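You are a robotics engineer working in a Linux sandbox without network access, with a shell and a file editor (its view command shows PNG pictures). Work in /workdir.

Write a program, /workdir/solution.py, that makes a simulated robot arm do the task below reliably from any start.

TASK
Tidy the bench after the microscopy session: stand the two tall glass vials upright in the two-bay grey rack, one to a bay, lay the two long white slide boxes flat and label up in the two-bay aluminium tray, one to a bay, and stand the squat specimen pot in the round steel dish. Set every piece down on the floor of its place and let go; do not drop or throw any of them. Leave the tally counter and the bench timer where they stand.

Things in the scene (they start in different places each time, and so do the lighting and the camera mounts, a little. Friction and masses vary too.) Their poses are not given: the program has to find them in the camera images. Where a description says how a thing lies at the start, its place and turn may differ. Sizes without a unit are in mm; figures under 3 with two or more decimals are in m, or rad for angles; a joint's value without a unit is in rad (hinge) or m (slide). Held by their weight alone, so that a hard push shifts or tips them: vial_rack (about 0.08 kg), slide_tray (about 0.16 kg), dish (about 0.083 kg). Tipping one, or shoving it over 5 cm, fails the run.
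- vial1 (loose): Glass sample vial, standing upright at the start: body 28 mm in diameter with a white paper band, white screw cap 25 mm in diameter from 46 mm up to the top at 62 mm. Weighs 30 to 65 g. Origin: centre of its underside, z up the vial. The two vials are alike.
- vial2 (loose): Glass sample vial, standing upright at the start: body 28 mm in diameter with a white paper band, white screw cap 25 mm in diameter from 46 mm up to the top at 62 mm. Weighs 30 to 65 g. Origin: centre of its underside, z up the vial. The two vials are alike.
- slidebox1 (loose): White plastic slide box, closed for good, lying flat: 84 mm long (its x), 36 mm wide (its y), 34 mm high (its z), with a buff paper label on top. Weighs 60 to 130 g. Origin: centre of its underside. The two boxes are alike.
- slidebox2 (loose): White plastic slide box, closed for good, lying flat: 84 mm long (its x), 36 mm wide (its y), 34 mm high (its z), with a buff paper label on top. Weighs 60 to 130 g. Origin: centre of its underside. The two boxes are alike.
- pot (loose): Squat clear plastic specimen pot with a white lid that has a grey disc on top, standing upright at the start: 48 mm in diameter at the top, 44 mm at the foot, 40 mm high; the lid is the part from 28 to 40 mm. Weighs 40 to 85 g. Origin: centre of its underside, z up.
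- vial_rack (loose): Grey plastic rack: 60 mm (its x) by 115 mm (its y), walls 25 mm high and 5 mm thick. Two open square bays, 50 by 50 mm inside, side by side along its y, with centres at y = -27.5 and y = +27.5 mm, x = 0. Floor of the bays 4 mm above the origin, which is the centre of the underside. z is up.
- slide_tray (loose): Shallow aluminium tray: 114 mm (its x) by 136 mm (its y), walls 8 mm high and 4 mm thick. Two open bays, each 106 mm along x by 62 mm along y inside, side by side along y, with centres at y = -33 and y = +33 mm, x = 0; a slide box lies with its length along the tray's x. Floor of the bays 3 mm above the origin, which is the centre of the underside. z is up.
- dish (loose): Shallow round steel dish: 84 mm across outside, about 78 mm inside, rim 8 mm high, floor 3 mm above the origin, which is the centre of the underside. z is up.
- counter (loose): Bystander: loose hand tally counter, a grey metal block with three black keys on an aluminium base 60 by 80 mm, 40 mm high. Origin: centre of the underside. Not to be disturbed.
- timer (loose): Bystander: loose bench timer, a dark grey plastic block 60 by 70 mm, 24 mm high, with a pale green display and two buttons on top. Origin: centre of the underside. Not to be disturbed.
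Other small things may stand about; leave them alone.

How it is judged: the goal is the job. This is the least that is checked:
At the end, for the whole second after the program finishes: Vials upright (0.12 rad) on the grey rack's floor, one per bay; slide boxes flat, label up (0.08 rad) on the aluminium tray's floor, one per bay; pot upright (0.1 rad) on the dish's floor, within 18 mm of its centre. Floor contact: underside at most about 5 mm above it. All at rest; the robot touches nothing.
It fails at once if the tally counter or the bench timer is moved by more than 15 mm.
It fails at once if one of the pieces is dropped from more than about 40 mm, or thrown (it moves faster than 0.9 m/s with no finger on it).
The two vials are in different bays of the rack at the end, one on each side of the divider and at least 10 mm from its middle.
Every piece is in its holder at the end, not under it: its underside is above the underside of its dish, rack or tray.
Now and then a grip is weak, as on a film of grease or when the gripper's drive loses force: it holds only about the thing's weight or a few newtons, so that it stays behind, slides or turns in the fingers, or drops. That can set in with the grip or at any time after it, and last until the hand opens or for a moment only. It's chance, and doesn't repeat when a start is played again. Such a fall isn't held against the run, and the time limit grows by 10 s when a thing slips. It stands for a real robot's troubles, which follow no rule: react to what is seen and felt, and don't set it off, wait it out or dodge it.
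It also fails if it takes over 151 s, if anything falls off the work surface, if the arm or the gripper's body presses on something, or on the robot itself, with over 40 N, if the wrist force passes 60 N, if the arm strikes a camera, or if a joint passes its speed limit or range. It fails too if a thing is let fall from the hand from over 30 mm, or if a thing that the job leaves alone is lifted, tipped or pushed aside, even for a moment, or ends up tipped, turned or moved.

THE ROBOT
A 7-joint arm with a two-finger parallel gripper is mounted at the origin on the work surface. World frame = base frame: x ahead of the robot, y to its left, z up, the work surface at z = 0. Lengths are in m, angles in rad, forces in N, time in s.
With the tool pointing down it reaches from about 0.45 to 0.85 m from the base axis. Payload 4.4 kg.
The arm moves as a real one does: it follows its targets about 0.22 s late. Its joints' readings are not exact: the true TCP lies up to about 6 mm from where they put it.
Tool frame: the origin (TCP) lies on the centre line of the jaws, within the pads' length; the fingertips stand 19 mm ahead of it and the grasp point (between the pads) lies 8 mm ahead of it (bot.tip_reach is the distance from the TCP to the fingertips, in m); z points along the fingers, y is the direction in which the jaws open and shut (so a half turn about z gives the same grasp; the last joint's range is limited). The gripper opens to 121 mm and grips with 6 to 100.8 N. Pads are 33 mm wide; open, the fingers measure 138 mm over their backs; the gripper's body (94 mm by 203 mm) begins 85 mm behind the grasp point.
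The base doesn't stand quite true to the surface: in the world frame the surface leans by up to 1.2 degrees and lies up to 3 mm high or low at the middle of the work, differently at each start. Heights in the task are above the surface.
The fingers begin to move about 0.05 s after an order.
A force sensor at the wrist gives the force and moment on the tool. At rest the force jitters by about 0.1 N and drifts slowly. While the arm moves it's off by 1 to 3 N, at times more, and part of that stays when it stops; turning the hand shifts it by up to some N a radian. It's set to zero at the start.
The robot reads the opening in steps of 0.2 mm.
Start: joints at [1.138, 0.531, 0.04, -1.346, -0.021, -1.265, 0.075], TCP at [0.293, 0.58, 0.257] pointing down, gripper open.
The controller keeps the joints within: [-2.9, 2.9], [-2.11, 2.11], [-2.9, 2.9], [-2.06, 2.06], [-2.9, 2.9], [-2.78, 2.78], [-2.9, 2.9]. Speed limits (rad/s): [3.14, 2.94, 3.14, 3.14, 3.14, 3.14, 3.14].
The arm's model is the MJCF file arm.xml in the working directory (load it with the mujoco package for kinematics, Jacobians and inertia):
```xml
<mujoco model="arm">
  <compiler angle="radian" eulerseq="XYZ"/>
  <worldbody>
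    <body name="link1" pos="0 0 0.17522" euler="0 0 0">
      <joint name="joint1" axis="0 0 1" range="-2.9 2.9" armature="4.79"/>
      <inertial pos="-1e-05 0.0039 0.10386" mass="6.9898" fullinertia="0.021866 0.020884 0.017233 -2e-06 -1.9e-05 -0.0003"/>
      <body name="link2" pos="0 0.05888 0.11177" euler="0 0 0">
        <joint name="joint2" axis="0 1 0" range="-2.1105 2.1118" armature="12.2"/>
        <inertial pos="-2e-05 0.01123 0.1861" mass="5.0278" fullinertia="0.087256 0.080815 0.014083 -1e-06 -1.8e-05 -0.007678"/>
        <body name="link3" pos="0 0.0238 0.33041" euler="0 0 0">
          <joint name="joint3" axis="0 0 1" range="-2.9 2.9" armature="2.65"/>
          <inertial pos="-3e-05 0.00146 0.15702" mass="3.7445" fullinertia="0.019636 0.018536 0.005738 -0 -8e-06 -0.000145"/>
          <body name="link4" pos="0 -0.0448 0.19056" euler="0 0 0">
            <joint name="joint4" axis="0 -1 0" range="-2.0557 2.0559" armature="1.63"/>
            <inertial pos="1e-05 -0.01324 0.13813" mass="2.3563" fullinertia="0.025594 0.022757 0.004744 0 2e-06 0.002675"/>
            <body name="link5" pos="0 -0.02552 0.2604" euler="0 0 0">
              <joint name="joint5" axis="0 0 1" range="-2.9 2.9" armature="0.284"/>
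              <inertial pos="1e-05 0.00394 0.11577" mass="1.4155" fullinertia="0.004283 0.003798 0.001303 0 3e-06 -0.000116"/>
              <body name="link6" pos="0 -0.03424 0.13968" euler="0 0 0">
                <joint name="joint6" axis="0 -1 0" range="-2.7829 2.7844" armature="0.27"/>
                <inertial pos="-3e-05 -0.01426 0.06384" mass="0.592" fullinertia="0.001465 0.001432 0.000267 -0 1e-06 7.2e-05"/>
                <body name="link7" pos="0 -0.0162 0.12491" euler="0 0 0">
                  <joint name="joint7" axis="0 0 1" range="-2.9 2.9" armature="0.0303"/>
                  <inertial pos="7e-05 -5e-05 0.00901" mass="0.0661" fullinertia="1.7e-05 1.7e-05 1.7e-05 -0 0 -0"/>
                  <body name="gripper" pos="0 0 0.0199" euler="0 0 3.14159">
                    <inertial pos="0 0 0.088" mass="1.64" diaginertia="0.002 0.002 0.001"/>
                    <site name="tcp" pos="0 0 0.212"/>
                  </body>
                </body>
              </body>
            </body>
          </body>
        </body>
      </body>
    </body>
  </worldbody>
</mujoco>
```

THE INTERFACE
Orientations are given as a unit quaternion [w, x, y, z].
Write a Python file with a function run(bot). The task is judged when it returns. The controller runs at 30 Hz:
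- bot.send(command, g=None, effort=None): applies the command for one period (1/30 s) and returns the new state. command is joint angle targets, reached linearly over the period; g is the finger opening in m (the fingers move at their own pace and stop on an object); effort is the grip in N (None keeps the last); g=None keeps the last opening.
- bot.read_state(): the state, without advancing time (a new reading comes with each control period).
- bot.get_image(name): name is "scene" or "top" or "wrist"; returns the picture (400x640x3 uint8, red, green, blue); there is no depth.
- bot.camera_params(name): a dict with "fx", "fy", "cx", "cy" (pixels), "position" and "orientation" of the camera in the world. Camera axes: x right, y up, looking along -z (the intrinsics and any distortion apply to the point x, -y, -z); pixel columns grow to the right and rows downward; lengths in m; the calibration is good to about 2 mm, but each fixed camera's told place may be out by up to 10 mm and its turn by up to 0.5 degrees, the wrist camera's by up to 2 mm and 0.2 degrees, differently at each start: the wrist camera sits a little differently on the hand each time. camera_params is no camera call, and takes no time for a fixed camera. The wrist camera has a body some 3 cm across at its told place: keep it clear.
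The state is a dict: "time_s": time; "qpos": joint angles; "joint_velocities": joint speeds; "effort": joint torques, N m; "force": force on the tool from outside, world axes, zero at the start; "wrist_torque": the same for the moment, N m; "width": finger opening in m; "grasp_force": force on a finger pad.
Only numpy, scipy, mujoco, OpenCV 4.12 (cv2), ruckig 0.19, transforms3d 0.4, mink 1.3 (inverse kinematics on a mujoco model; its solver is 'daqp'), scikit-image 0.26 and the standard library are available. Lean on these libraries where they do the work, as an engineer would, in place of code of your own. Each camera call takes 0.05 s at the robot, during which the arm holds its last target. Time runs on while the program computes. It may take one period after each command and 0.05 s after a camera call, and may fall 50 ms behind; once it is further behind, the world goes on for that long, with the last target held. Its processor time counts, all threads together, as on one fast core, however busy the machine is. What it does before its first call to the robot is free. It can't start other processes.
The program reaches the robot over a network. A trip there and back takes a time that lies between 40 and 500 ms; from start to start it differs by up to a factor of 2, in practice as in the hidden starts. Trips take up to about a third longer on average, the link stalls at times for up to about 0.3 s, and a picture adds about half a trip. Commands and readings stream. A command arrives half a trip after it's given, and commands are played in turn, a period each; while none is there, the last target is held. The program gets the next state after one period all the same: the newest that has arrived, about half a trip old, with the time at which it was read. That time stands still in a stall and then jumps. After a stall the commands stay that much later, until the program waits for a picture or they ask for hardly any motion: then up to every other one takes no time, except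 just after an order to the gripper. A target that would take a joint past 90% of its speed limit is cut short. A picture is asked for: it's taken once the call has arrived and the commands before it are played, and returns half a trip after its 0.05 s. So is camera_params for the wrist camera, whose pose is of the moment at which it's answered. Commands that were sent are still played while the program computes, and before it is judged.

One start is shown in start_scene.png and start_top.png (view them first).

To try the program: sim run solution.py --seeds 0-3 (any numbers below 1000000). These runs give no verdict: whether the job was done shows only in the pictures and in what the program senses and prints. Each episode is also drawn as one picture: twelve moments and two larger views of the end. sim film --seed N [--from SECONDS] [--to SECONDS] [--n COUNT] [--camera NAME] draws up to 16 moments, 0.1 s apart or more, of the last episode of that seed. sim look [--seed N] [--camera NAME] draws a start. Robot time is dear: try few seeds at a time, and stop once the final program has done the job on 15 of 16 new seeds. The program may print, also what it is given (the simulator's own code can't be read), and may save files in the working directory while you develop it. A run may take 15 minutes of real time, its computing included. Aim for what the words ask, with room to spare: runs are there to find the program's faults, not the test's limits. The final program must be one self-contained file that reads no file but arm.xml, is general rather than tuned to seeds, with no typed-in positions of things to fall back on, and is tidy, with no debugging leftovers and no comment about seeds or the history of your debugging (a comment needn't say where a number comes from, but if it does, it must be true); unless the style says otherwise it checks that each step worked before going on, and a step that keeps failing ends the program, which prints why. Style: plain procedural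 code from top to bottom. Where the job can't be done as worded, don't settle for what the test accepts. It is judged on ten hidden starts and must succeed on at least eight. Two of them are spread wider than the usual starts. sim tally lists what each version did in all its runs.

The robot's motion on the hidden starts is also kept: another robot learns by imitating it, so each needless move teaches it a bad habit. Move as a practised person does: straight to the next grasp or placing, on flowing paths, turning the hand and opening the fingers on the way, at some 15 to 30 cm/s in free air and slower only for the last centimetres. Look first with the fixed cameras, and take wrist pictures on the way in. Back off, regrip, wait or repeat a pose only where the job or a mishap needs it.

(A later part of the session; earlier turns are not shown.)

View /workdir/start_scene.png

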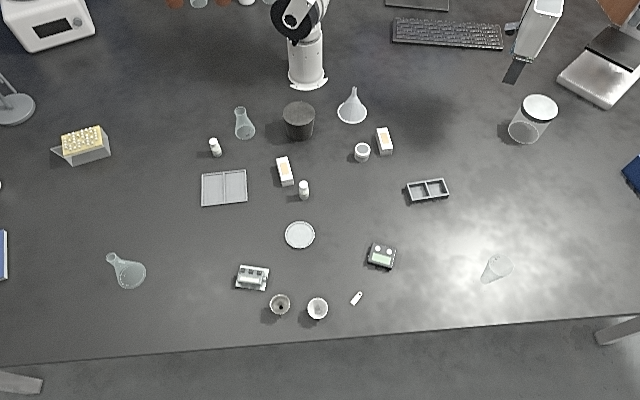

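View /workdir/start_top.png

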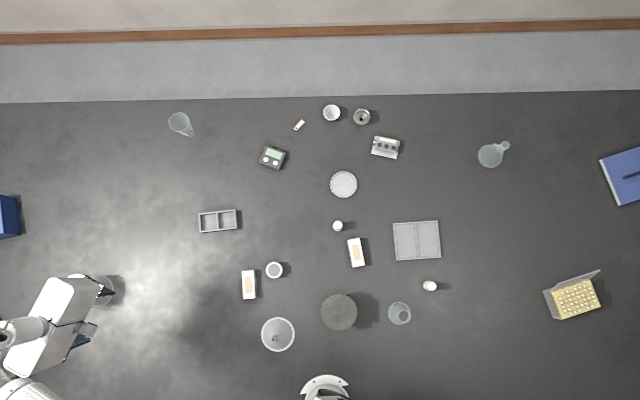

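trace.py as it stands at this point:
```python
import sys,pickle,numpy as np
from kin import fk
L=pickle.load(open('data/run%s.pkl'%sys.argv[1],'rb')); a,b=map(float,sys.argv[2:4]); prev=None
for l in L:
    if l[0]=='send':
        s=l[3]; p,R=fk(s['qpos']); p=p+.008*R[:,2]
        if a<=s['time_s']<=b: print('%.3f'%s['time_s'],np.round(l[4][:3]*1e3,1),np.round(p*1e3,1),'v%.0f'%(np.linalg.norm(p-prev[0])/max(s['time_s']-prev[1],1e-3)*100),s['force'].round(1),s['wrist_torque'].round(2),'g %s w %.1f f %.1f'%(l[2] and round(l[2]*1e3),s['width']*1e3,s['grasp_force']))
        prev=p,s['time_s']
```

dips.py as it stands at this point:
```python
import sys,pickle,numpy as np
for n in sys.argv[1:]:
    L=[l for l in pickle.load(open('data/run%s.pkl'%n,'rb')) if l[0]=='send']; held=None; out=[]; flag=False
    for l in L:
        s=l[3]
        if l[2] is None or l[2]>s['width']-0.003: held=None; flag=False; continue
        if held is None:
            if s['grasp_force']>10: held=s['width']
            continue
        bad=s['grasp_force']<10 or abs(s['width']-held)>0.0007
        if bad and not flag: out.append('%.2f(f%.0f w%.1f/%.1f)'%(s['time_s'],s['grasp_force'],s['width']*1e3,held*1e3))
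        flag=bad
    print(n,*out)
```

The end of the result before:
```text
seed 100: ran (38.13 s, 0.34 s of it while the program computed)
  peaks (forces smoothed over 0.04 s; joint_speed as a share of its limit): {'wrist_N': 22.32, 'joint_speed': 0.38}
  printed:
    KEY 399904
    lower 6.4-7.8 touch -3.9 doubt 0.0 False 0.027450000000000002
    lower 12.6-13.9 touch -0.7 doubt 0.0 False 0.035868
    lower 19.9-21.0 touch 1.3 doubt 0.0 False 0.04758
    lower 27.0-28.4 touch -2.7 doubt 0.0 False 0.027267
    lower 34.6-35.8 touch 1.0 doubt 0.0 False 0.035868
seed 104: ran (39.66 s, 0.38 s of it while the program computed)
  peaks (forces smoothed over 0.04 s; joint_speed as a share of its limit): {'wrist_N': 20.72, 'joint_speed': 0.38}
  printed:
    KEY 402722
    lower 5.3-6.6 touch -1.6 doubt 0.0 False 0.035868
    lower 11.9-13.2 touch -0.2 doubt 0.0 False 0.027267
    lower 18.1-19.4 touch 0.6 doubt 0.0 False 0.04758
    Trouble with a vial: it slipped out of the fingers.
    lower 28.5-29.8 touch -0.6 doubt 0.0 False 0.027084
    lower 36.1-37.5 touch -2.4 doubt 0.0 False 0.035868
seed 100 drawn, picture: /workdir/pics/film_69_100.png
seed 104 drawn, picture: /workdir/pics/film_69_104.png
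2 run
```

```bash
cd /workdir && python trace.py 104 21 24 | cut -c1-150; python dips.py 100 104
```

```text
21.008 [461.3  48.8 104.7] [467.9  50.8 106.6] v10 [-0.3 -0.3  0.1] [-0.02  0.05 -0.01] g 50 w 50.0 f 0.0
21.050 [461.1  48.9 104.4] [466.1  50.3 106.3] v5 [-0.3 -0.   0.2] [-0.02  0.05 -0.01] g 50 w 50.0 f 0.0
21.083 [460.8  49.1 103.6] [465.1  49.9 106. ] v3 [-0.1 -0.3  0.1] [-0.03  0.02 -0.  ] g 50 w 50.0 f 0.0
21.108 [460.3  49.3 102.1] [464.4  49.7 105.7] v3 [-0.  -0.4  0.5] [-0.03  0.01  0.  ] g 50 w 50.0 f 0.0
21.150 [459.9  49.6  99.7] [463.6  49.4 105.4] v2 [ 0.  -0.2  0.3] [-0.03 -0.    0.02] g 50 w 50.0 f 0.0
21.183 [459.8  49.7  96.5] [463.1  49.2 105.1] v2 [0.1 0.2 0.1] [-0.01 -0.01  0.01] g 50 w 50.0 f 0.0
21.208 [459.7  49.7  92.4] [462.8  49.  104.9] v2 [0.1 0.1 0.1] [-0.02 -0.01 -0.  ] g 50 w 50.0 f 0.0
21.242 [459.7  49.7  87.7] [462.4  48.8 104.5] v2 [ 0.  -0.2  0.4] [-0.04 -0.02  0.01] g 50 w 50.0 f 0.0
21.242 [459.7  49.7  82.6] [462.4  48.8 104.5] v0 [ 0.  -0.2  0.4] [-0.04 -0.02  0.01] g 50 w 50.0 f 0.0
21.242 [459.7  49.7  77.3] [462.4  48.8 104.5] v0 [ 0.  -0.2  0.4] [-0.04 -0.02  0.01] g 50 w 50.0 f 0.0
21.242 [459.7  49.7  72.1] [462.4  48.8 104.5] v0 [ 0.  -0.2  0.4] [-0.04 -0.02  0.01] g 50 w 50.0 f 0.0
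21.383 [459.7  49.7  66.9] [461.2  49.7  99.1] v4 [0.  0.3 0.5] [-0.02 -0.03 -0.01] g 50 w 50.0 f 0.0
21.417 [459.7  49.7  61.8] [460.8  50.   96.7] v7 [0.  0.6 0.1] [ 0.02 -0.03  0.  ] g 50 w 50.0 f 0.0
21.450 [459.7  49.7  57.1] [460.4  50.2  94.4] v7 [-0.1  0.2 -0.7] [-0.   -0.02 -0.  ] g 50 w 50.0 f 0.0
21.483 [459.7  49.7  53. ] [460.   50.1  92.4] v6 [-0.7  0.1 -0.9] [ 0.   -0.01 -0.01] g 50 w 50.0 f 0.0
21.508 [459.7  49.7  49.7] [459.8  50.1  91. ] v6 [-0.4 -0.2 -0.1] [-0.02  0.01 -0.01] g 50 w 50.0 f 0.0
21.550 [459.7  49.7  47.4] [459.8  50.2  88.6] v6 [-0.3  0.2  0.9] [-0.03 -0.01 -0.  ] g 50 w 50.0 f 0.0
21.575 [459.7  49.7  45.9] [460.   50.4  86.7] v7 [-0.2  0.4  0.9] [-0.02 -0.01 -0.  ] g 50 w 50.0 f 0.0
21.617 [459.7  49.7  45.1] [460.2  50.6  83. ] v9 [0.2 0.1 1. ] [-0.02 -0.03  0.  ] g 50 w 50.0 f 0.0
21.642 [459.7  49.7  44.8] [460.3  50.7  80.4] v11 [-0.2  0.3  0.4] [-0.   -0.02  0.01] g 50 w 50.0 f 0.0
21.683 [459.7  49.7  44.7] [460.2  50.7  75.4] v12 [-0.2 -0.5  0.4] [-0.   -0.01  0.  ] g 50 w 50.0 f 0.0
21.708 [459.7  49.7  44.7] [460.2  50.7  72.2] v13 [-0.3 -0.3  0.4] [-0.02 -0.02 -0.01] g 50 w 50.0 f 0.0
21.742 [459.7  49.7  44.7] [460.   50.6  67.8] v13 [-0.  -0.1  0.2] [-0.02 -0.02 -0.01] g 50 w 50.0 f 0.0
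21.775 [459.7  49.7  44.7] [459.8  50.5  63.5] v13 [-0.1 -0.2  0.2] [-0.02 -0.03  0.  ] g 50 w 50.0 f 0.0
21.808 [459.7  49.7  44.7] [459.6  50.3  59.5] v12 [ 0.3 -0.4 -0.3] [-0.02 -0.03 -0.  ] g 50 w 50.0 f 0.0
21.842 [459.7  49.7  44.7] [459.4  50.1  55.9] v11 [ 0.6 -0.4 -0.6] [-0.02 -0.02  0.  ] g 50 w 50.0 f 0.0
21.883 [459.7  49.7  44.7] [459.2  49.8  52.3] v9 [ 0.6 -0.2 -0.7] [-0.02 -0.02 -0.01] g 50 w 50.0 f 0.0
21.908 [459.7  49.7  44.7] [459.1  49.7  50.6] v7 [ 0.4 -0.1 -0.6] [-0.02 -0.02 -0.01] g 16 w 50.0 f 0.0
21.942 [459.7  49.7  44.7] [459.1  49.5  48.8] v5 [-0.1 -0.2 -0.3] [-0.03 -0.02  0.  ] g 16 w 50.0 f 0.0
21.983 [459.7  49.7  44.7] [459.2  49.5  47.4] v4 [-0.3  0.  -0.1] [-0.03 -0.02  0.01] g 16 w 50.0 f 0.0
22.017 [459.7  49.7  44.7] [459.3  49.5  46.6] v2 [-0.2 -0.1 -0.3] [-0.02 -0.01  0.01] g 16 w 48.9 f 0.0
22.050 [459.7  49.7  44.7] [459.5  49.6  46.2] v1 [-0.4 -0.3 -0.2] [-0.01 -0.04 -0.  ] g 16 w 45.4 f 0.0
22.075 [459.7  49.7  44.7] [459.6  49.7  46. ] v1 [-0.3 -0.2  0.1] [-0.02 -0.02  0.  ] g 16 w 42.3 f 0.0
22.108 [459.7  49.7  44.7] [459.7  49.8  45.8] v1 [-0.1 -0.2 -0.1] [-0.02 -0.03 -0.01] g 16 w 37.3 f 0.0
22.142 [459.7  49.7  44.7] [459.9  49.9  45.7] v1 [-0.3 -0.2 -0.1] [-0.02 -0.02 -0.  ] g 16 w 32.2 f 0.0
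22.183 [459.7  49.7  44.7] [459.9  49.9  45.6] v0 [-0.3 -0.4  2.5] [-0.06  0.05 -0.  ] g 16 w 27.3 f 14.1
22.208 [459.7  49.7  44.8] [460.   49.9  45.6] v0 [-0.6 -0.5  4.4] [-0.07  0.12 -0.01] g 21 w 27.3 f 14.0
22.250 [459.7  49.7  45. ] [460.   49.9  45.6] v0 [-0.8 -0.4  5.6] [-0.09  0.15 -0.01] g 21 w 27.3 f 14.0
22.275 [459.7  49.7  45.8] [460.   49.9  45.6] v0 [-0.9 -0.5  6.6] [-0.09  0.2  -0.01] g 21 w 27.3 f 14.0
22.317 [459.7  49.7  47.2] [460.   49.9  45.6] v0 [-1.3 -0.4  8.4] [-0.08  0.25 -0.01] g 21 w 27.3 f 14.0
22.350 [459.7  49.7  49.4] [460.   49.9  45.5] v0 [-1.3 -0.4  8.9] [-0.08  0.28 -0.  ] g 21 w 27.3 f 14.0
22.383 [459.7  49.7  52.5] [460.1  50.   45.5] v0 [-0.2  0.1  0.8] [-0.   -0.   -0.02] g 21 w 27.6 f 5.7
22.417 [459.7  49.7  56.4] [460.1  50.   45.4] v0 [-0.2 -0.2  0.3] [-0.02 -0.03 -0.01] g 21 w 27.8 f 2.2
22.442 [459.7  49.7  61.1] [460.1  50.   45.4] v0 [-0.2 -0.1  0.3] [-0.02 -0.02 -0.01] g 21 w 27.8 f 1.8
22.483 [459.7  49.7  66.6] [460.   49.8  45.6] v1 [-0.1  0.4 -0.6] [ 0.05 -0.02  0.  ] g 21 w 27.8 f 1.6
22.508 [459.7  49.7  72.8] [459.9  49.4  45.9] v2 [ 0.2 -0.1 -0.9] [-0.   -0.04 -0.  ] g 21 w 27.8 f 1.6
22.550 [459.8  49.6  79.5] [459.4  48.8  47.2] v4 [-0.3 -0.5 -1.1] [-0.04 -0.02 -0.01] g 21 w 27.8 f 1.5
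22.583 [459.9  49.4  86.4] [458.9  48.4  48.9] v5 [-0.9 -0.6 -1.6] [-0.04  0.01 -0.01] g 21 w 27.6 f 1.6
22.617 [460.1  48.6  93.3] [458.6  48.3  51.4] v8 [-0.6 -0.8 -1.6] [-0.03 -0.01  0.  ] g 21 w 27.5 f 1.6
22.650 [460.7  47.2 100. ] [458.5  48.3  54.7] v10 [ 0.2 -0.5 -1.3] [-0.01 -0.01  0.  ] g 21 w 27.1 f 1.2
22.675 [461.5  45.  106.2] [458.6  48.4  57.6] v12 [ 0.8 -0.3 -1.1] [ 0.01 -0.01 -0.  ] g 21 w 24.9 f 0.9
22.717 [462.6  41.9 111.8] [458.8  48.5  63.4] v14 [-0.2 -0.4 -0.6] [-0.02 -0.03 -0.01] g 21 w 24.9 f 1.5
22.750 [464.   38.  116.5] [459.   48.6  68.6] v16 [-0.6 -0.2 -1.5] [-0.01 -0.04 -0.01] g 21 w 24.9 f 1.5
22.775 [465.8  33.4 120.4] [459.1  48.6  72.8] v17 [-0.7 -0.1 -0.7] [ 0.01 -0.03 -0.02] g 21 w 24.7 f 1.5
22.808 [467.8  27.9 123.4] [459.4  48.5  78.8] v18 [-0.5  0.2 -0. ] [ 0.04  0.   -0.  ] g 21 w 23.4 f 0.0
22.842 [469.9  22.4 125.4] [459.9  48.   84.9] v18 [-0.8  0.6 -0.3] [ 0.05  0.01 -0.02] g 45 w 22.3 f 0.0
22.875 [471.8  17.  126.5] [460.5  47.2  91. ] v19 [-0.5  0.8  0.4] [ 0.03 -0.   -0.01] g 45 w 21.8 f 0.0
22.917 [473.6  12.2 126.9] [461.6  45.5  98.3] v18 [-0.7  0.4  0.3] [ 0.08  0.01 -0.01] g 45 w 21.4 f 0.0
22.942 [475.2   8.  127. ] [462.4  44.1 102.5] v18 [-0.8  1.1  0.9] [ 0.09  0.02 -0.01] g 45 w 22.1 f 0.0
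22.983 [476.4   4.8 127.1] [464.1  40.6 108.8] v18 [-0.4  0.6  1.2] [0.08 0.01 0.  ] g 45 w 26.0 f 0.0
23.017 [477.2   2.6 127.1] [465.7  37.1 113.1] v17 [-0.1  0.8  0.6] [0.06 0.   0.01] g 45 w 30.4 f 0.0
23.050 [477.6   1.5 127.1] [467.4  33.  116.7] v17 [-0.1  0.4  0.8] [ 0.04  0.   -0.01] g 45 w 35.5 f 0.0
23.075 [477.5   1.6 127.1] [468.7  29.7 118.9] v17 [ 0.5 -0.1  1.1] [ 0.02 -0.02  0.01] g 45 w 39.2 f 0.0
23.108 [477.3   1.8 127.4] [470.3  25.  121.2] v16 [ 0.9 -0.2  1.2] [-0.03 -0.03  0.  ] g 45 w 42.3 f 0.0
23.150 [476.8   2.4 128.1] [472.2  19.2 123. ] v15 [ 1.1 -1.2  1. ] [-0.08 -0.05  0.  ] g 45 w 44.1 f 0.0
23.183 [475.7   3.5 129.2] [473.5  15.  124.1] v14 [ 0.3 -1.1  1.2] [-0.1  -0.05  0.  ] g 45 w 44.7 f 0.0
23.208 [474.    5.2 130.4] [474.3  12.2 124.6] v12 [ 0.1 -1.4  0.9] [-0.12 -0.04 -0.  ] g 45 w 44.8 f 0.0
23.250 [471.8   7.5 131.5] [475.2   8.5 125.3] v9 [ 0.5 -1.4  0.3] [-0.13 -0.06  0.  ] g 45 w 45.2 f 0.0
23.275 [468.9  10.5 132.2] [475.6   6.8 125.6] v7 [ 0.4 -1.4  0.9] [-0.13 -0.08 -0.01] g 45 w 45.2 f 0.0
23.317 [465.6  13.9 132.5] [475.8   4.8 126. ] v5 [ 0.5 -1.4  0.5] [-0.15 -0.07 -0.  ] g 45 w 45.2 f 0.0
23.342 [462.   17.5 132.5] [475.7   4.1 126.3] v3 [ 0.1 -1.1 -0. ] [-0.12 -0.08  0.01] g 45 w 45.2 f 0.0
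23.375 [458.4  21.3 132.5] [475.3   3.7 126.7] v2 [-0.4 -0.5 -0.6] [-0.04 -0.01  0.01] g 45 w 45.2 f 0.0
23.408 [454.8  24.9 132.5] [474.9   3.9 127.5] v3 [ 0.7 -1.1 -0.2] [-0.13 -0.12  0.01] g 110 w 45.2 f 0.0
23.442 [451.6  28.3 132.5] [473.8   4.8 128.4] v5 [ 1.1 -1.2  0.1] [-0.12 -0.14 -0.01] g 110 w 45.2 f 0.0
23.483 [448.7  31.3 132.5] [471.6   6.9 129.4] v8 [ 0.6 -1.   0.4] [-0.09 -0.08 -0.01] g 110 w 45.2 f 0.0
23.508 [446.4  33.6 132.5] [469.9   8.6 130. ] v10 [ 0.7 -0.8  0.4] [-0.07 -0.08  0.  ] g 110 w 45.9 f 0.0
23.533 [444.7  35.4 132.5] [468.1  10.6 130.5] v11 [ 0.7 -0.6 -0.1] [-0.07 -0.06  0.01] g 110 w 47.9 f 0.0
23.583 [443.7  36.5 132.5] [463.9  15.1 131.3] v12 [ 0.1 -0.2 -0.3] [-0.04 -0.04  0.01] g 110 w 54.2 f 0.0
23.608 [443.1  37.  132.5] [461.7  17.6 131.6] v13 [ 0.2  0.1 -0.2] [-0.02 -0.04  0.  ] g 110 w 58.0 f 0.0
23.650 [442.9  37.2 132.5] [458.   21.8 132.1] v14 [ 0.5 -0.4 -0.2] [-0.01  0.01  0.01] g 110 w 64.4 f 0.0
23.675 [442.9  37.3 132.5] [455.8  24.3 132.3] v13 [-0.2 -0.2  0.2] [0.03 0.01 0.  ] g 110 w 68.4 f 0.0
23.717 [442.9  37.3 132.5] [452.5  28.  132.6] v12 [-0.4 -0.3  0.4] [0.04 0.04 0.01] g 110 w 75.2 f 0.0
23.742 [442.9  37.3 132.5] [450.8  30.  132.7] v11 [0.1 0.2 0.8] [ 0.05  0.04 -0.01] g 110 w 79.4 f 0.0
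23.783 [442.9  37.3 132.5] [448.4  32.7 132.8] v9 [-0.5  0.8  0.6] [0.05 0.04 0.01] g 110 w 86.2 f 0.0
23.817 [442.9  37.3 132.5] [447.   34.3 132.9] v6 [-0.8  0.3  0.2] [ 0.05  0.05 -0.  ] g 110 w 91.7 f 0.0
23.842 [442.9  37.3 132.5] [446.1  35.2 132.9] v5 [-0.6  0.   0.2] [ 0.04  0.04 -0.  ] g 110 w 95.9 f 0.0
23.883 [442.9  37.3 132.5] [445.1  36.3 132.8] v3 [-0.6  0.   0.6] [ 0.04  0.02 -0.  ] g 110 w 102.7 f 0.0
23.917 [442.9  37.3 132.5] [444.5  36.7 132.8] v2 [-0.2  0.3  0.6] [ 0.01  0.   -0.  ] g 110 w 106.3 f 0.0
23.950 [442.9  37.3 132.5] [444.1  37.  132.7] v1 [-0.3  0.   0.3] [-0.01  0.    0.01] g 110 w 108.2 f 0.0
100
104 22.38(f6 w27.6/27.3)
```

```bash
cd /workdir && sim run solution.py --seeds 108-111
```

```text
seed 108: ran (39.77 s, 0.25 s of it while the program computed)
  peaks (forces smoothed over 0.04 s; joint_speed as a share of its limit): {'wrist_N': 26.47, 'joint_speed': 0.36}
  printed:
    Trouble with a vial: it slipped out of the fingers.
seed 109: ran (38.64 s, 0.26 s of it while the program computed)
  peaks (forces smoothed over 0.04 s; joint_speed as a share of its limit): {'wrist_N': 25.48, 'joint_speed': 0.56}
seed 110: ran (40.23 s, 0.31 s of it while the program computed)
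  peaks (forces smoothed over 0.04 s; joint_speed as a share of its limit): {'wrist_N': 23.39, 'joint_speed': 0.42}
  printed:
    Trouble with a pot: it slipped out of the fingers.
seed 111: ran (37.35 s, 0.23 s of it while the program computed)
  peaks (forces smoothed over 0.04 s; joint_speed as a share of its limit): {'wrist_N': 26.91, 'joint_speed': 0.48}
seed 108 drawn, picture: /workdir/pics/film_73_108.png
seed 109 drawn, picture: /workdir/pics/film_73_109.png
seed 110 drawn, picture: /workdir/pics/film_73_110.png
seed 111 drawn, picture: /workdir/pics/film_73_111.png
4 run
```

View /workdir/pics/film_73_108.png

View /workdir/pics/film_73_109.png

View /workdir/pics/film_73_110.png

View /workdir/pics/film_73_111.png

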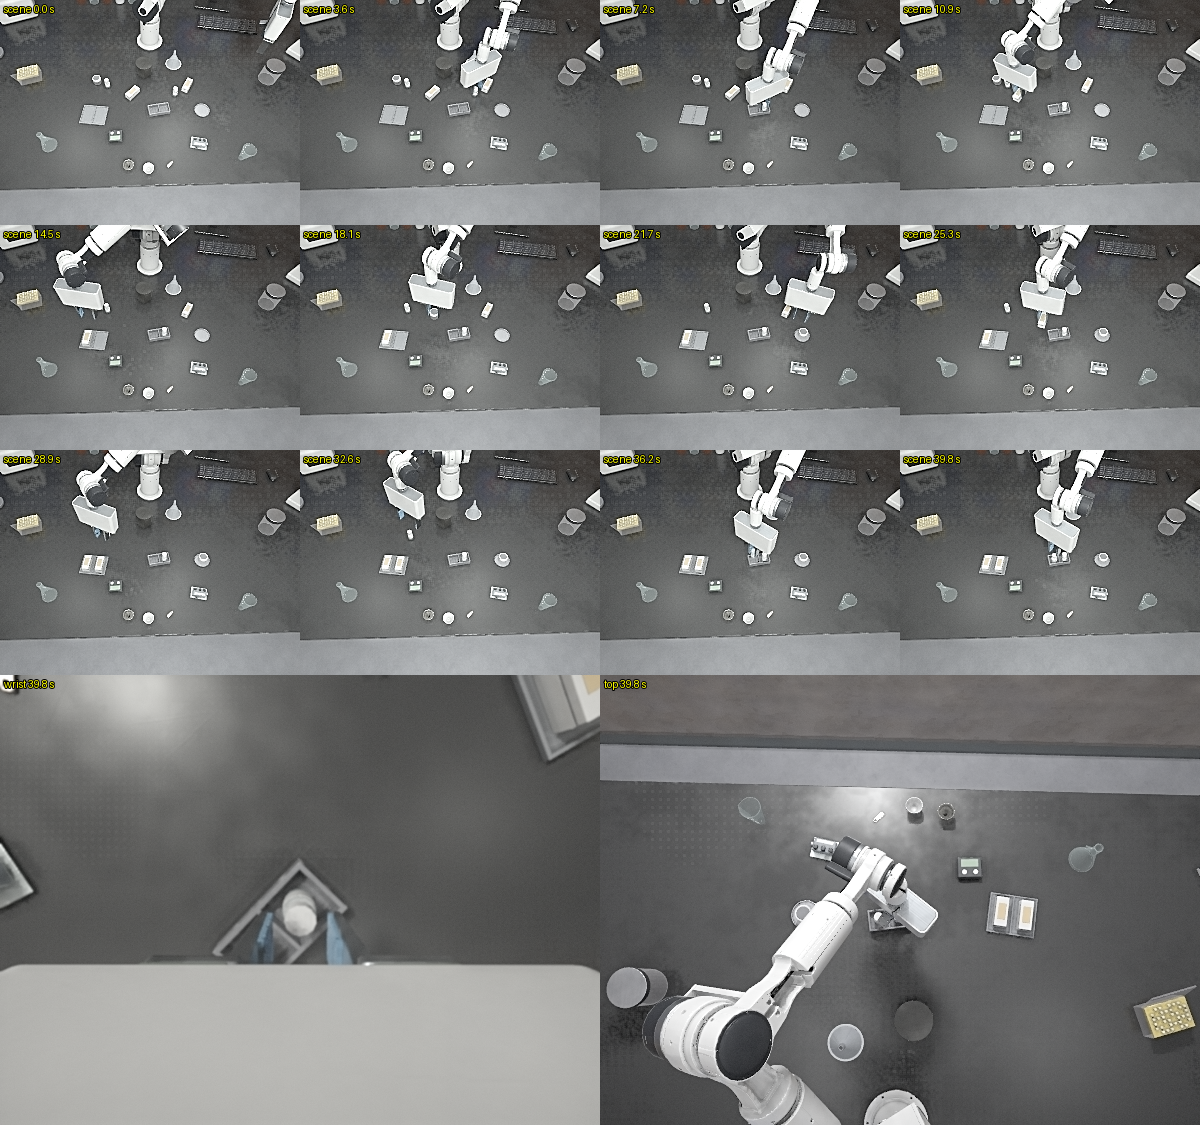

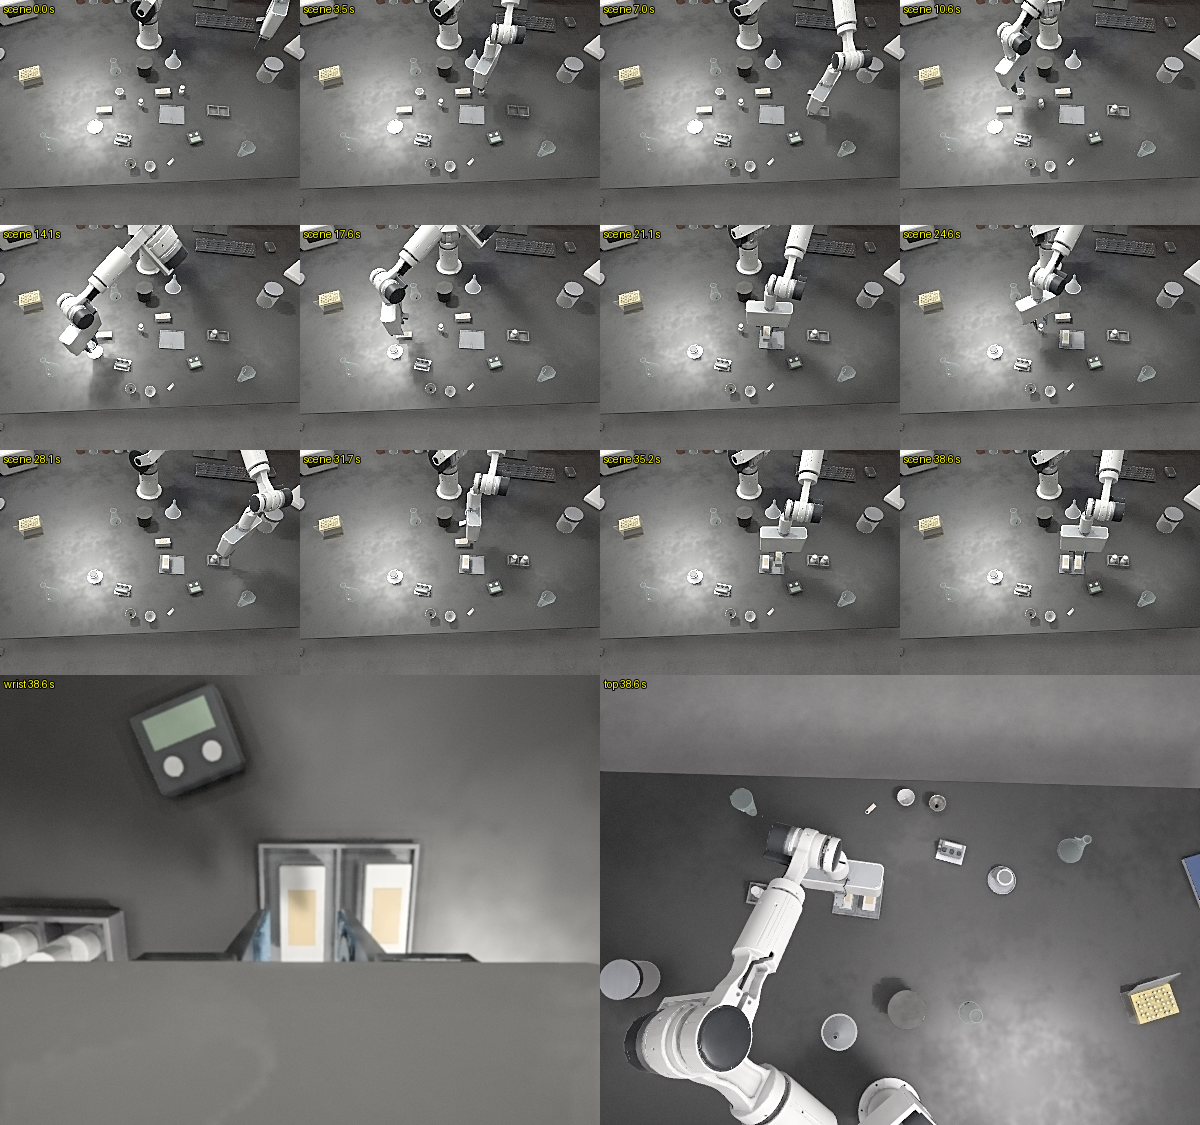

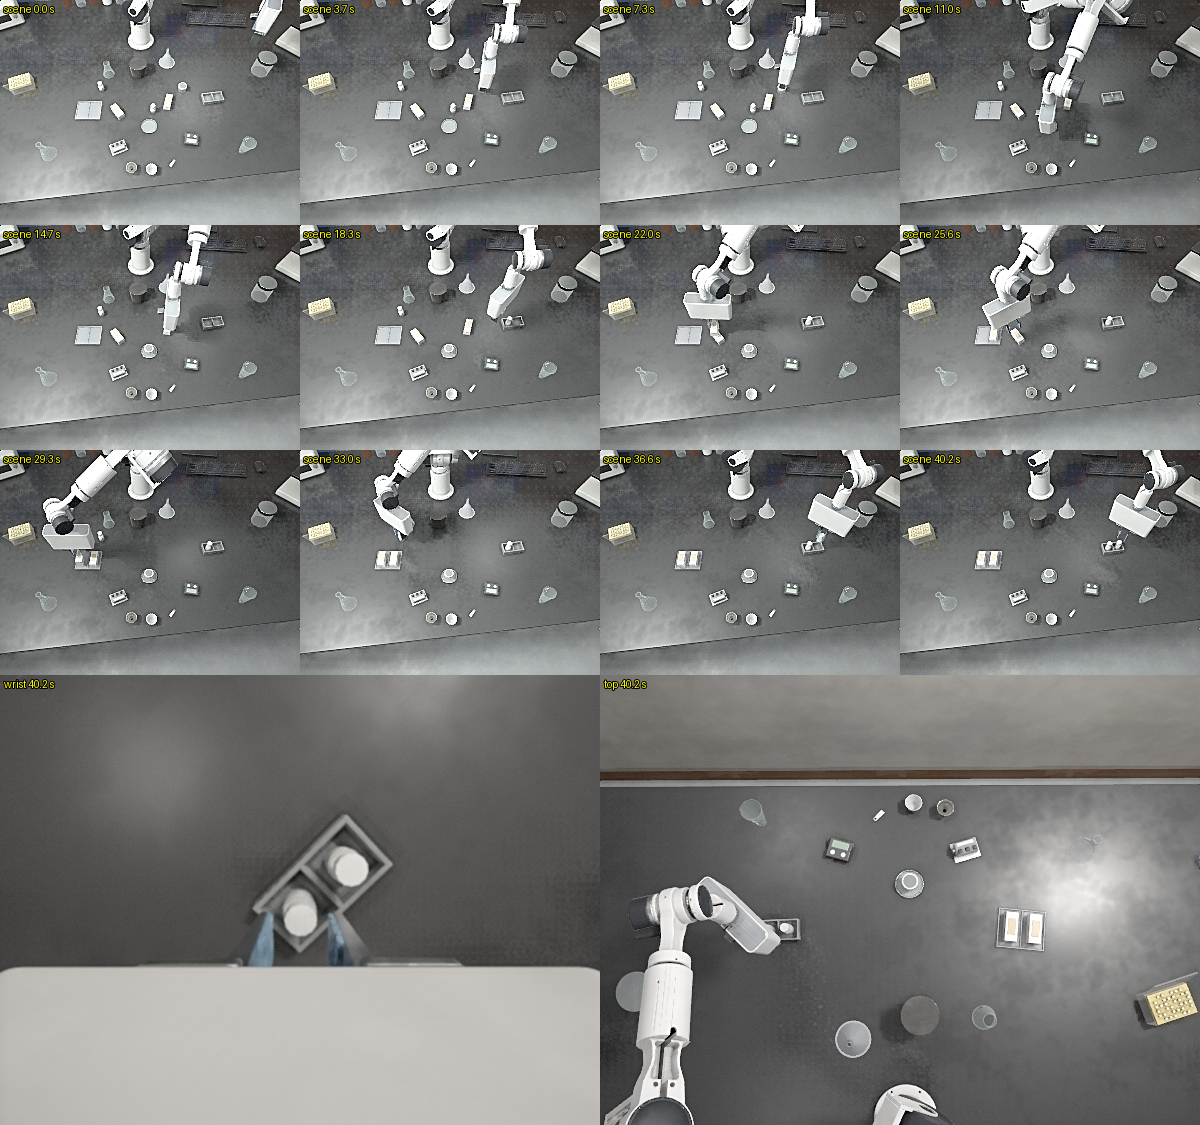

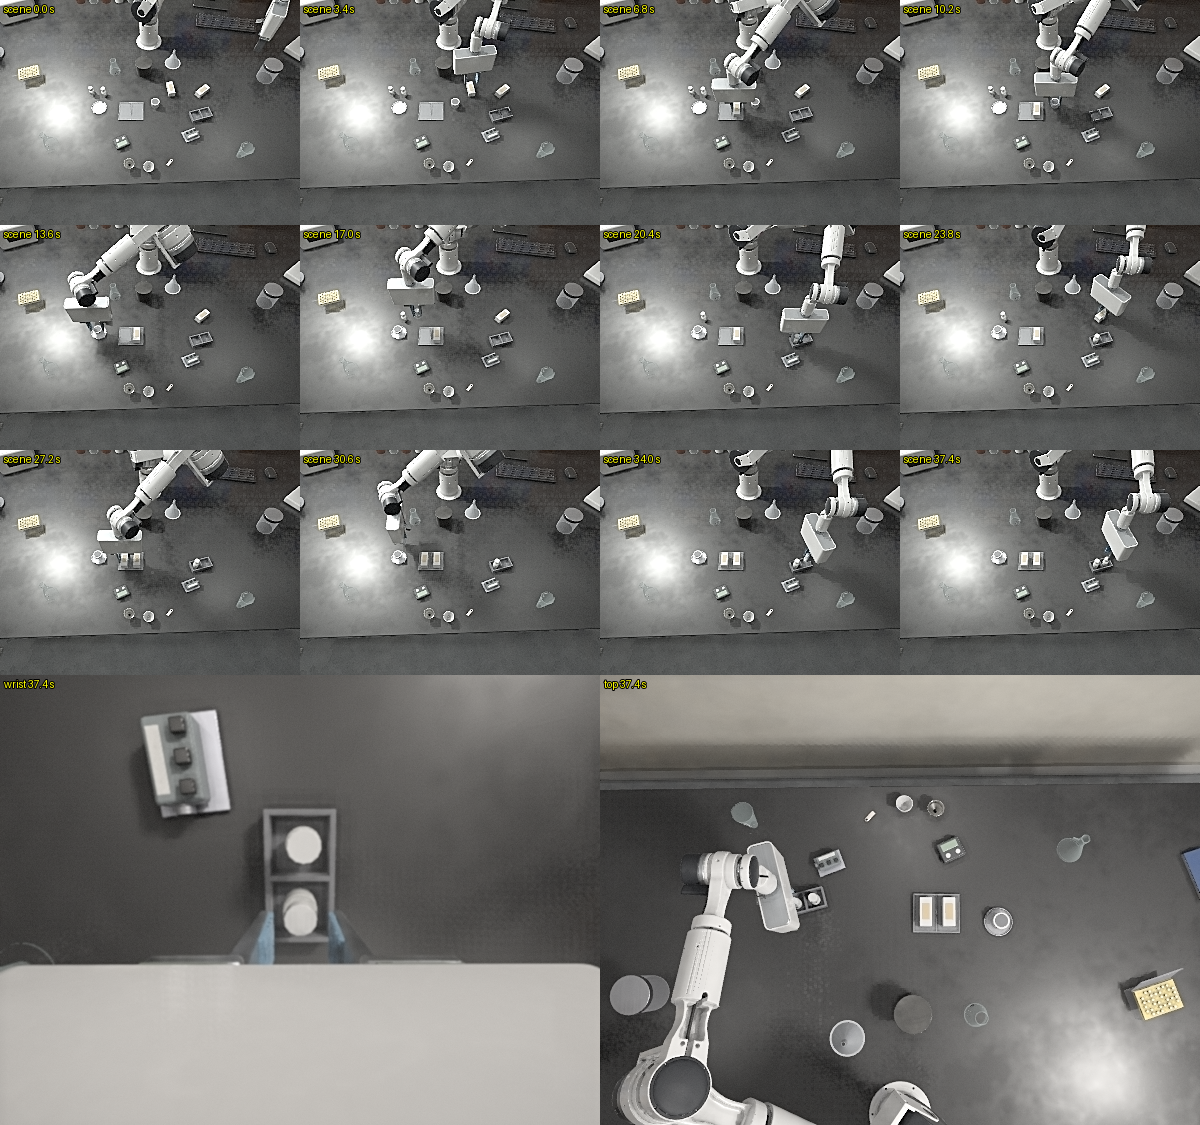

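```bash
cd /workdir && sim run solution.py --seeds 112-115
```

```text
seed 112: ran (39.0 s, 0.33 s of it while the program computed)
  peaks (forces smoothed over 0.04 s; joint_speed as a share of its limit): {'wrist_N': 28.39, 'joint_speed': 0.37}
  printed:
    Trouble with a box: it slipped out of the fingers.
seed 113: ran (37.01 s, 0.23 s of it while the program computed)
  peaks (forces smoothed over 0.04 s; joint_speed as a share of its limit): {'wrist_N': 25.7, 'joint_speed': 0.33}
seed 114: ran (37.55 s, 0.32 s of it while the program computed)
  peaks (forces smoothed over 0.04 s; joint_speed as a share of its limit): {'wrist_N': 31.0, 'joint_speed': 0.48}
seed 115: ran (35.5 s, 0.35 s of it while the program computed)
  peaks (forces smoothed over 0.04 s; joint_speed as a share of its limit): {'wrist_N': 27.74, 'joint_speed': 0.56}
  printed:
    Trouble with a vial: the wrist camera did not show the rack.
seed 112 drawn, picture: /workdir/pics/film_77_112.png
seed 113 drawn, picture: /workdir/pics/film_77_113.png
seed 114 drawn, picture: /workdir/pics/film_77_114.png
seed 115 drawn, picture: /workdir/pics/film_77_115.png
4 run
```

View /workdir/pics/film_77_112.png

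View /workdir/pics/film_77_113.png

View /workdir/pics/film_77_114.png

View /workdir/pics/film_77_115.png

```bash
cd /workdir && sim tally | tail -30
```

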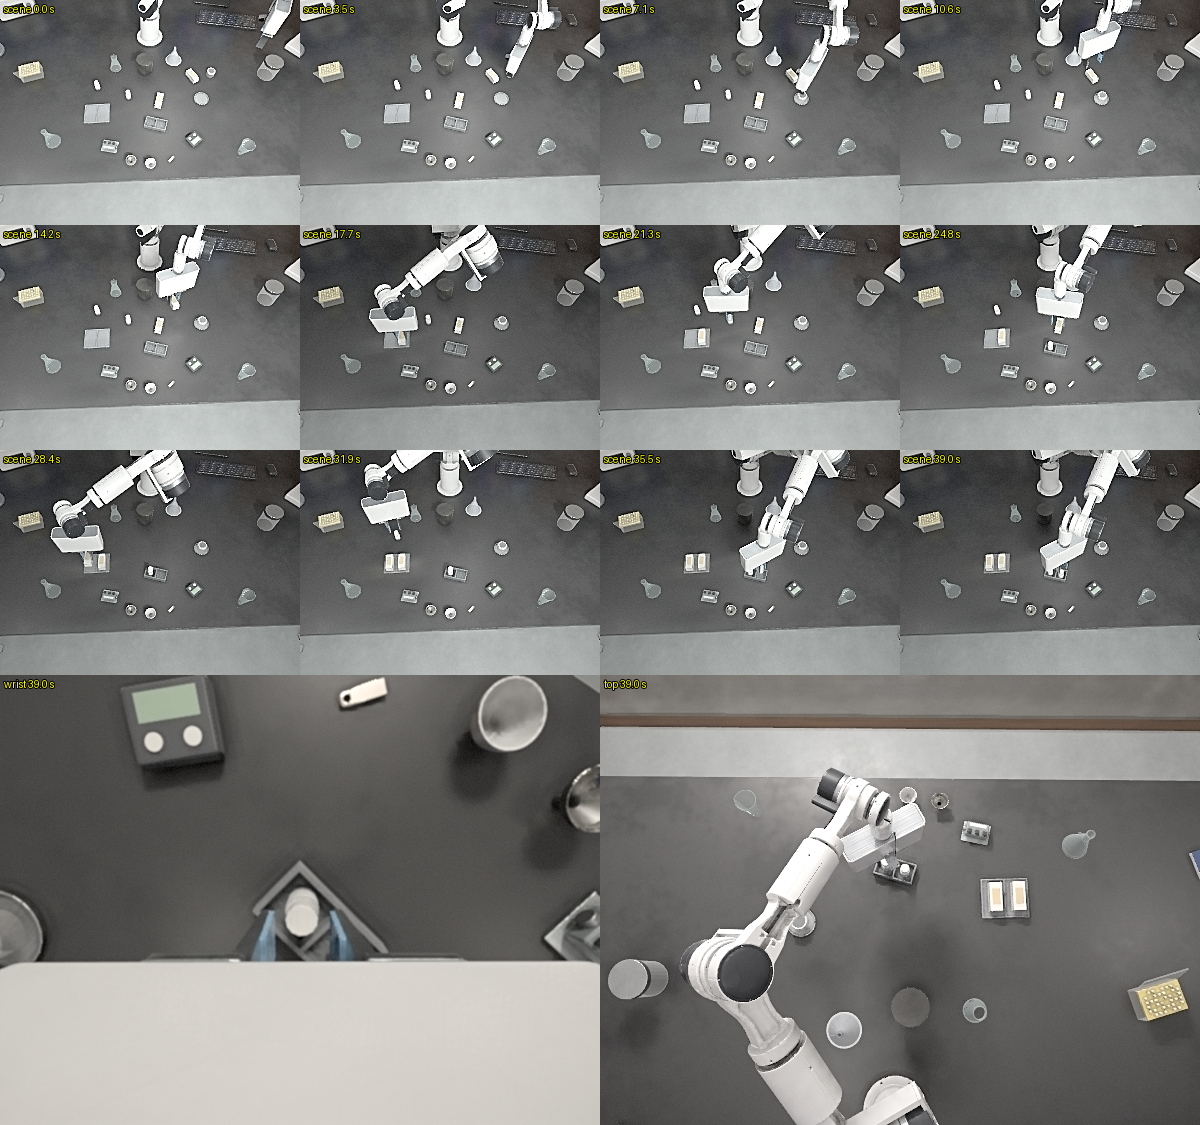

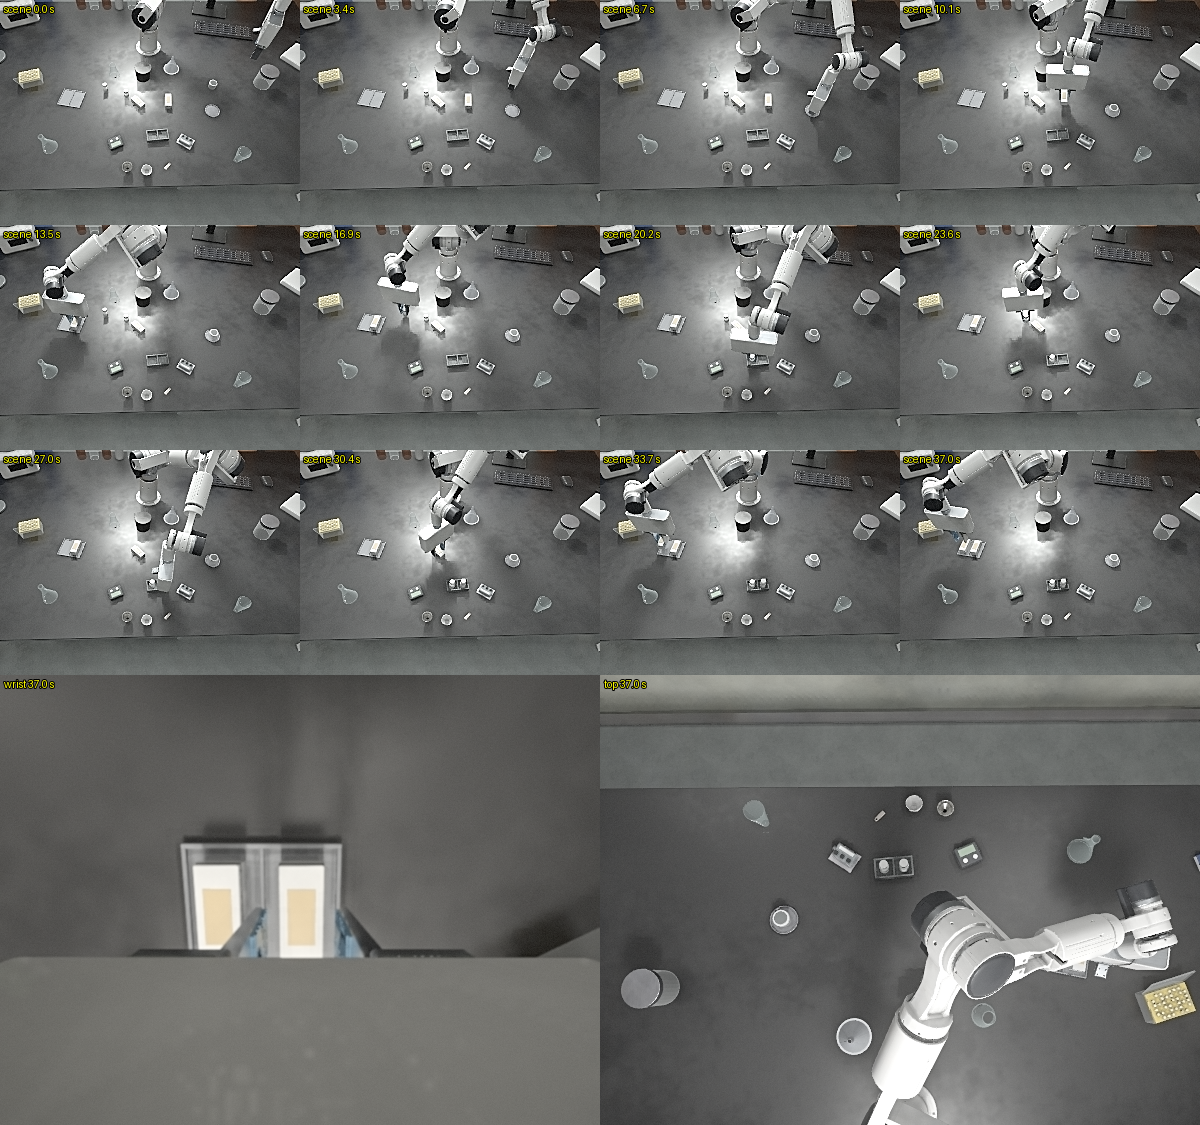

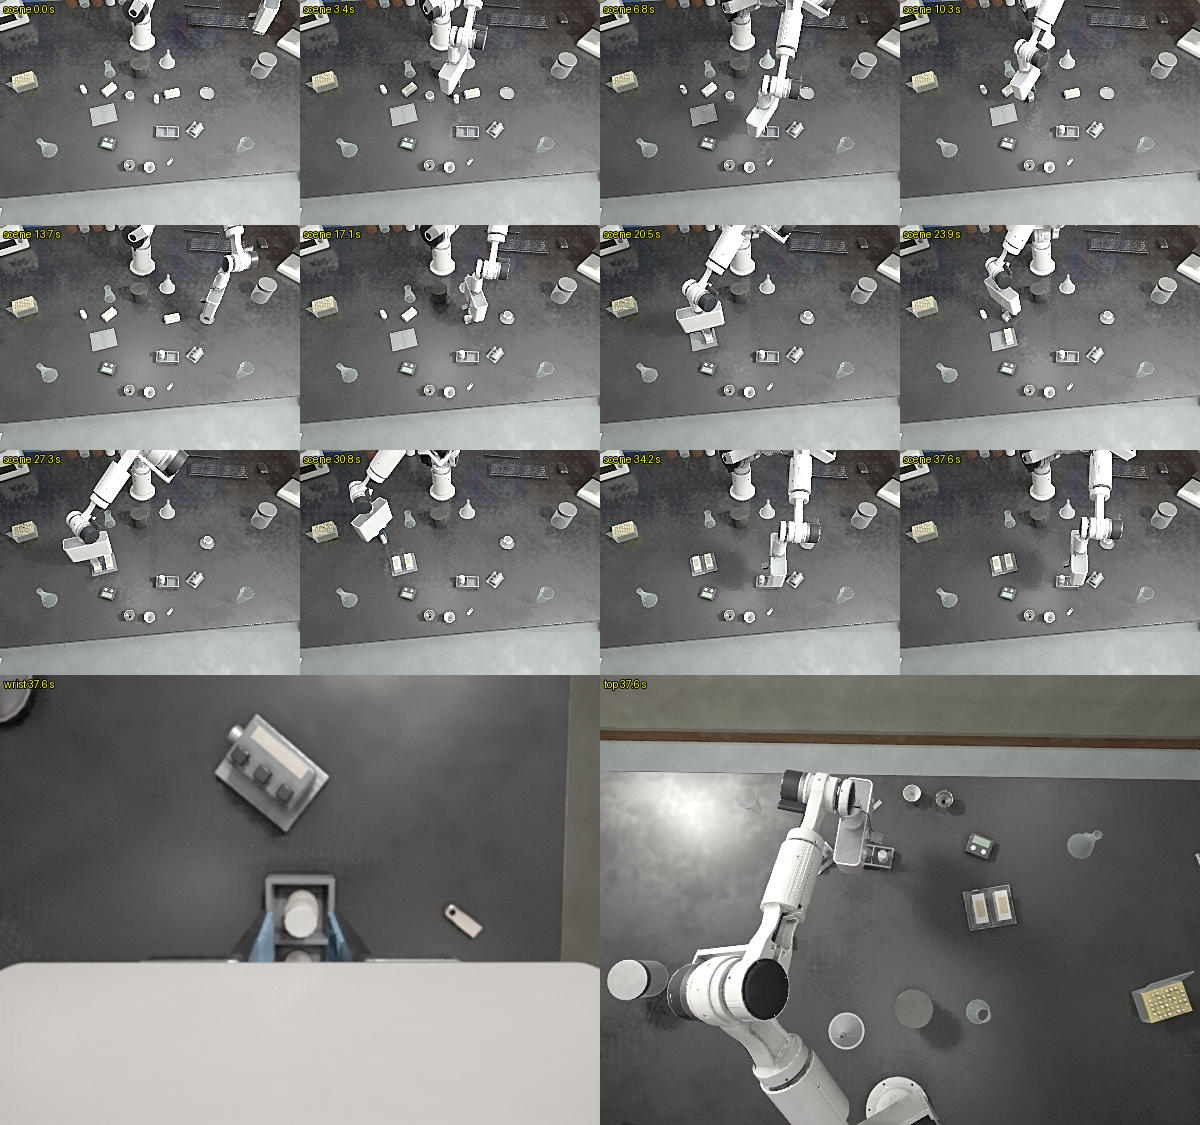

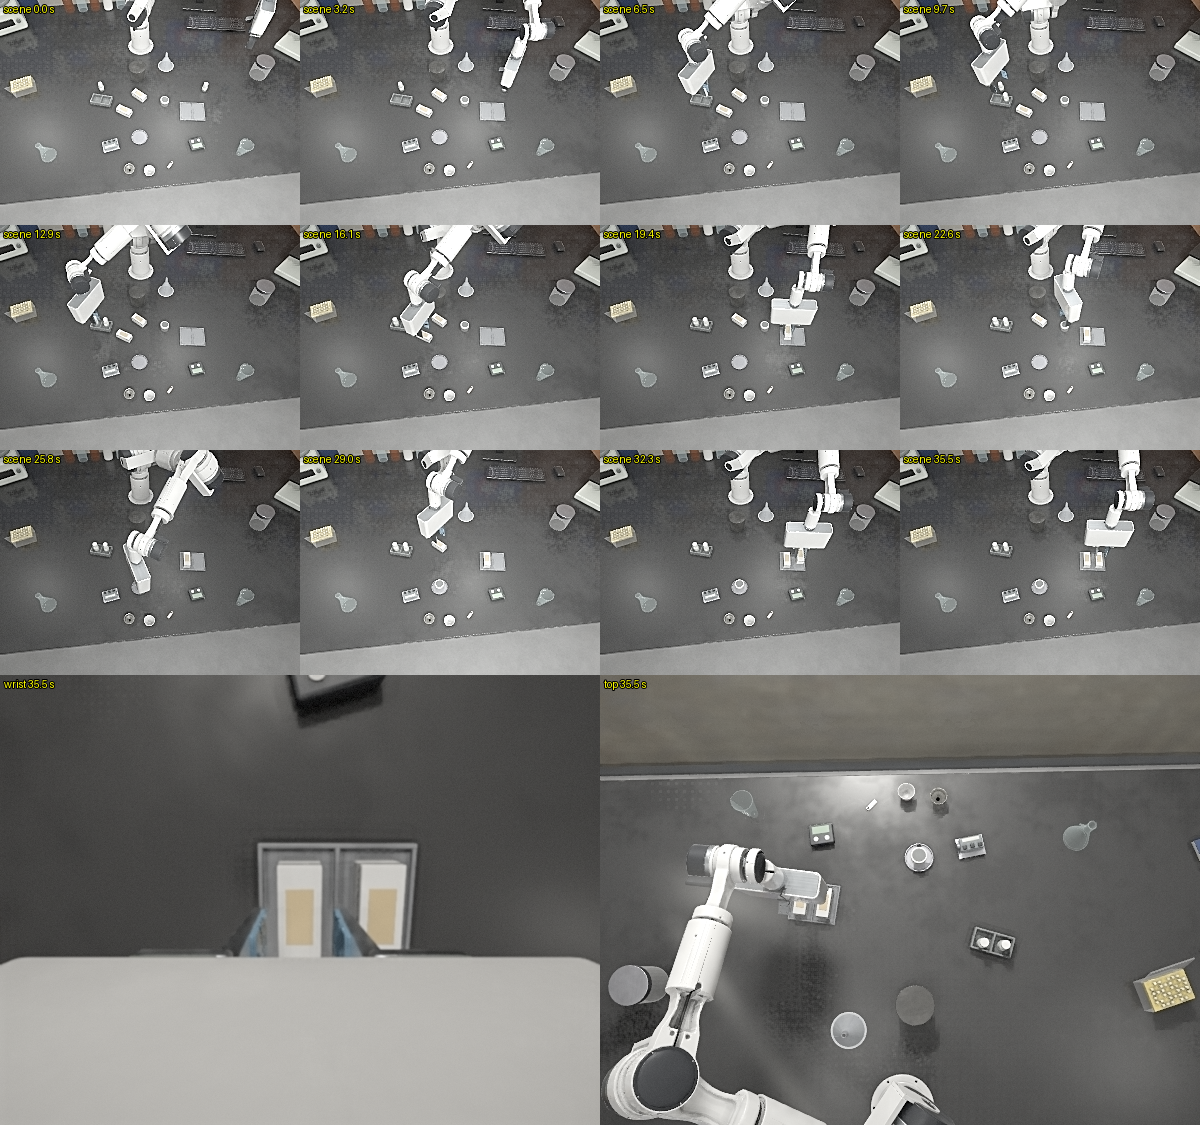

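```text
versions 1-3: 27 runs
version 4, dbg.py: 1 runs, on seeds 0; peak wrist force 22 N, highest fall 0 mm, largest shift of a thing to be left alone 0 mm
version 5, dbg.py: 6 runs, on seeds 1-6; peak wrist force 42 N, highest fall 0 mm, largest shift of a thing to be left alone 0 mm
version 6, dbg.py: 1 runs, on seeds 13; peak wrist force 30 N, highest fall 1 mm, largest shift of a thing to be left alone 0 mm
version 7, dbg.py: 3 runs, on seeds 7-9; peak wrist force 60 N, highest fall 61 mm, largest shift of a thing to be left alone 0 mm
version 8, dbg.py: 3 runs, on seeds 7,10-11; peak wrist force 68 N, highest fall 63 mm, largest shift of a thing to be left alone 0 mm
version 9, dbg.py: 2 runs, on seeds 7,11; peak wrist force 39 N, highest fall 37 mm, largest shift of a thing to be left alone 0 mm
version 10, dbg.py: 1 runs, on seeds 12; peak wrist force 41 N, highest fall 0 mm, largest shift of a thing to be left alone 0 mm
version 11, dbg.py: 3 runs, on seeds 11,14-15; peak wrist force 29 N, highest fall 53 mm, largest shift of a thing to be left alone 0 mm
version 12, dbg.py: 6 runs, on seeds 16-21; peak wrist force 28 N, highest fall 0 mm, largest shift of a thing to be left alone 0 mm
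version 13, dbg.py: 6 runs, on seeds 24-29; peak wrist force 27 N, highest fall 0 mm, largest shift of a thing to be left alone 0 mm
version 14, solution.py as it stands: 16 runs, on seeds 100-115; peak wrist force 31 N, highest fall 0 mm, largest shift of a thing to be left alone 0 mm
version 15, dbg.py: 2 runs, on seeds 100,104; peak wrist force 22 N, highest fall 0 mm, largest shift of a thing to be left alone 0 mm
```

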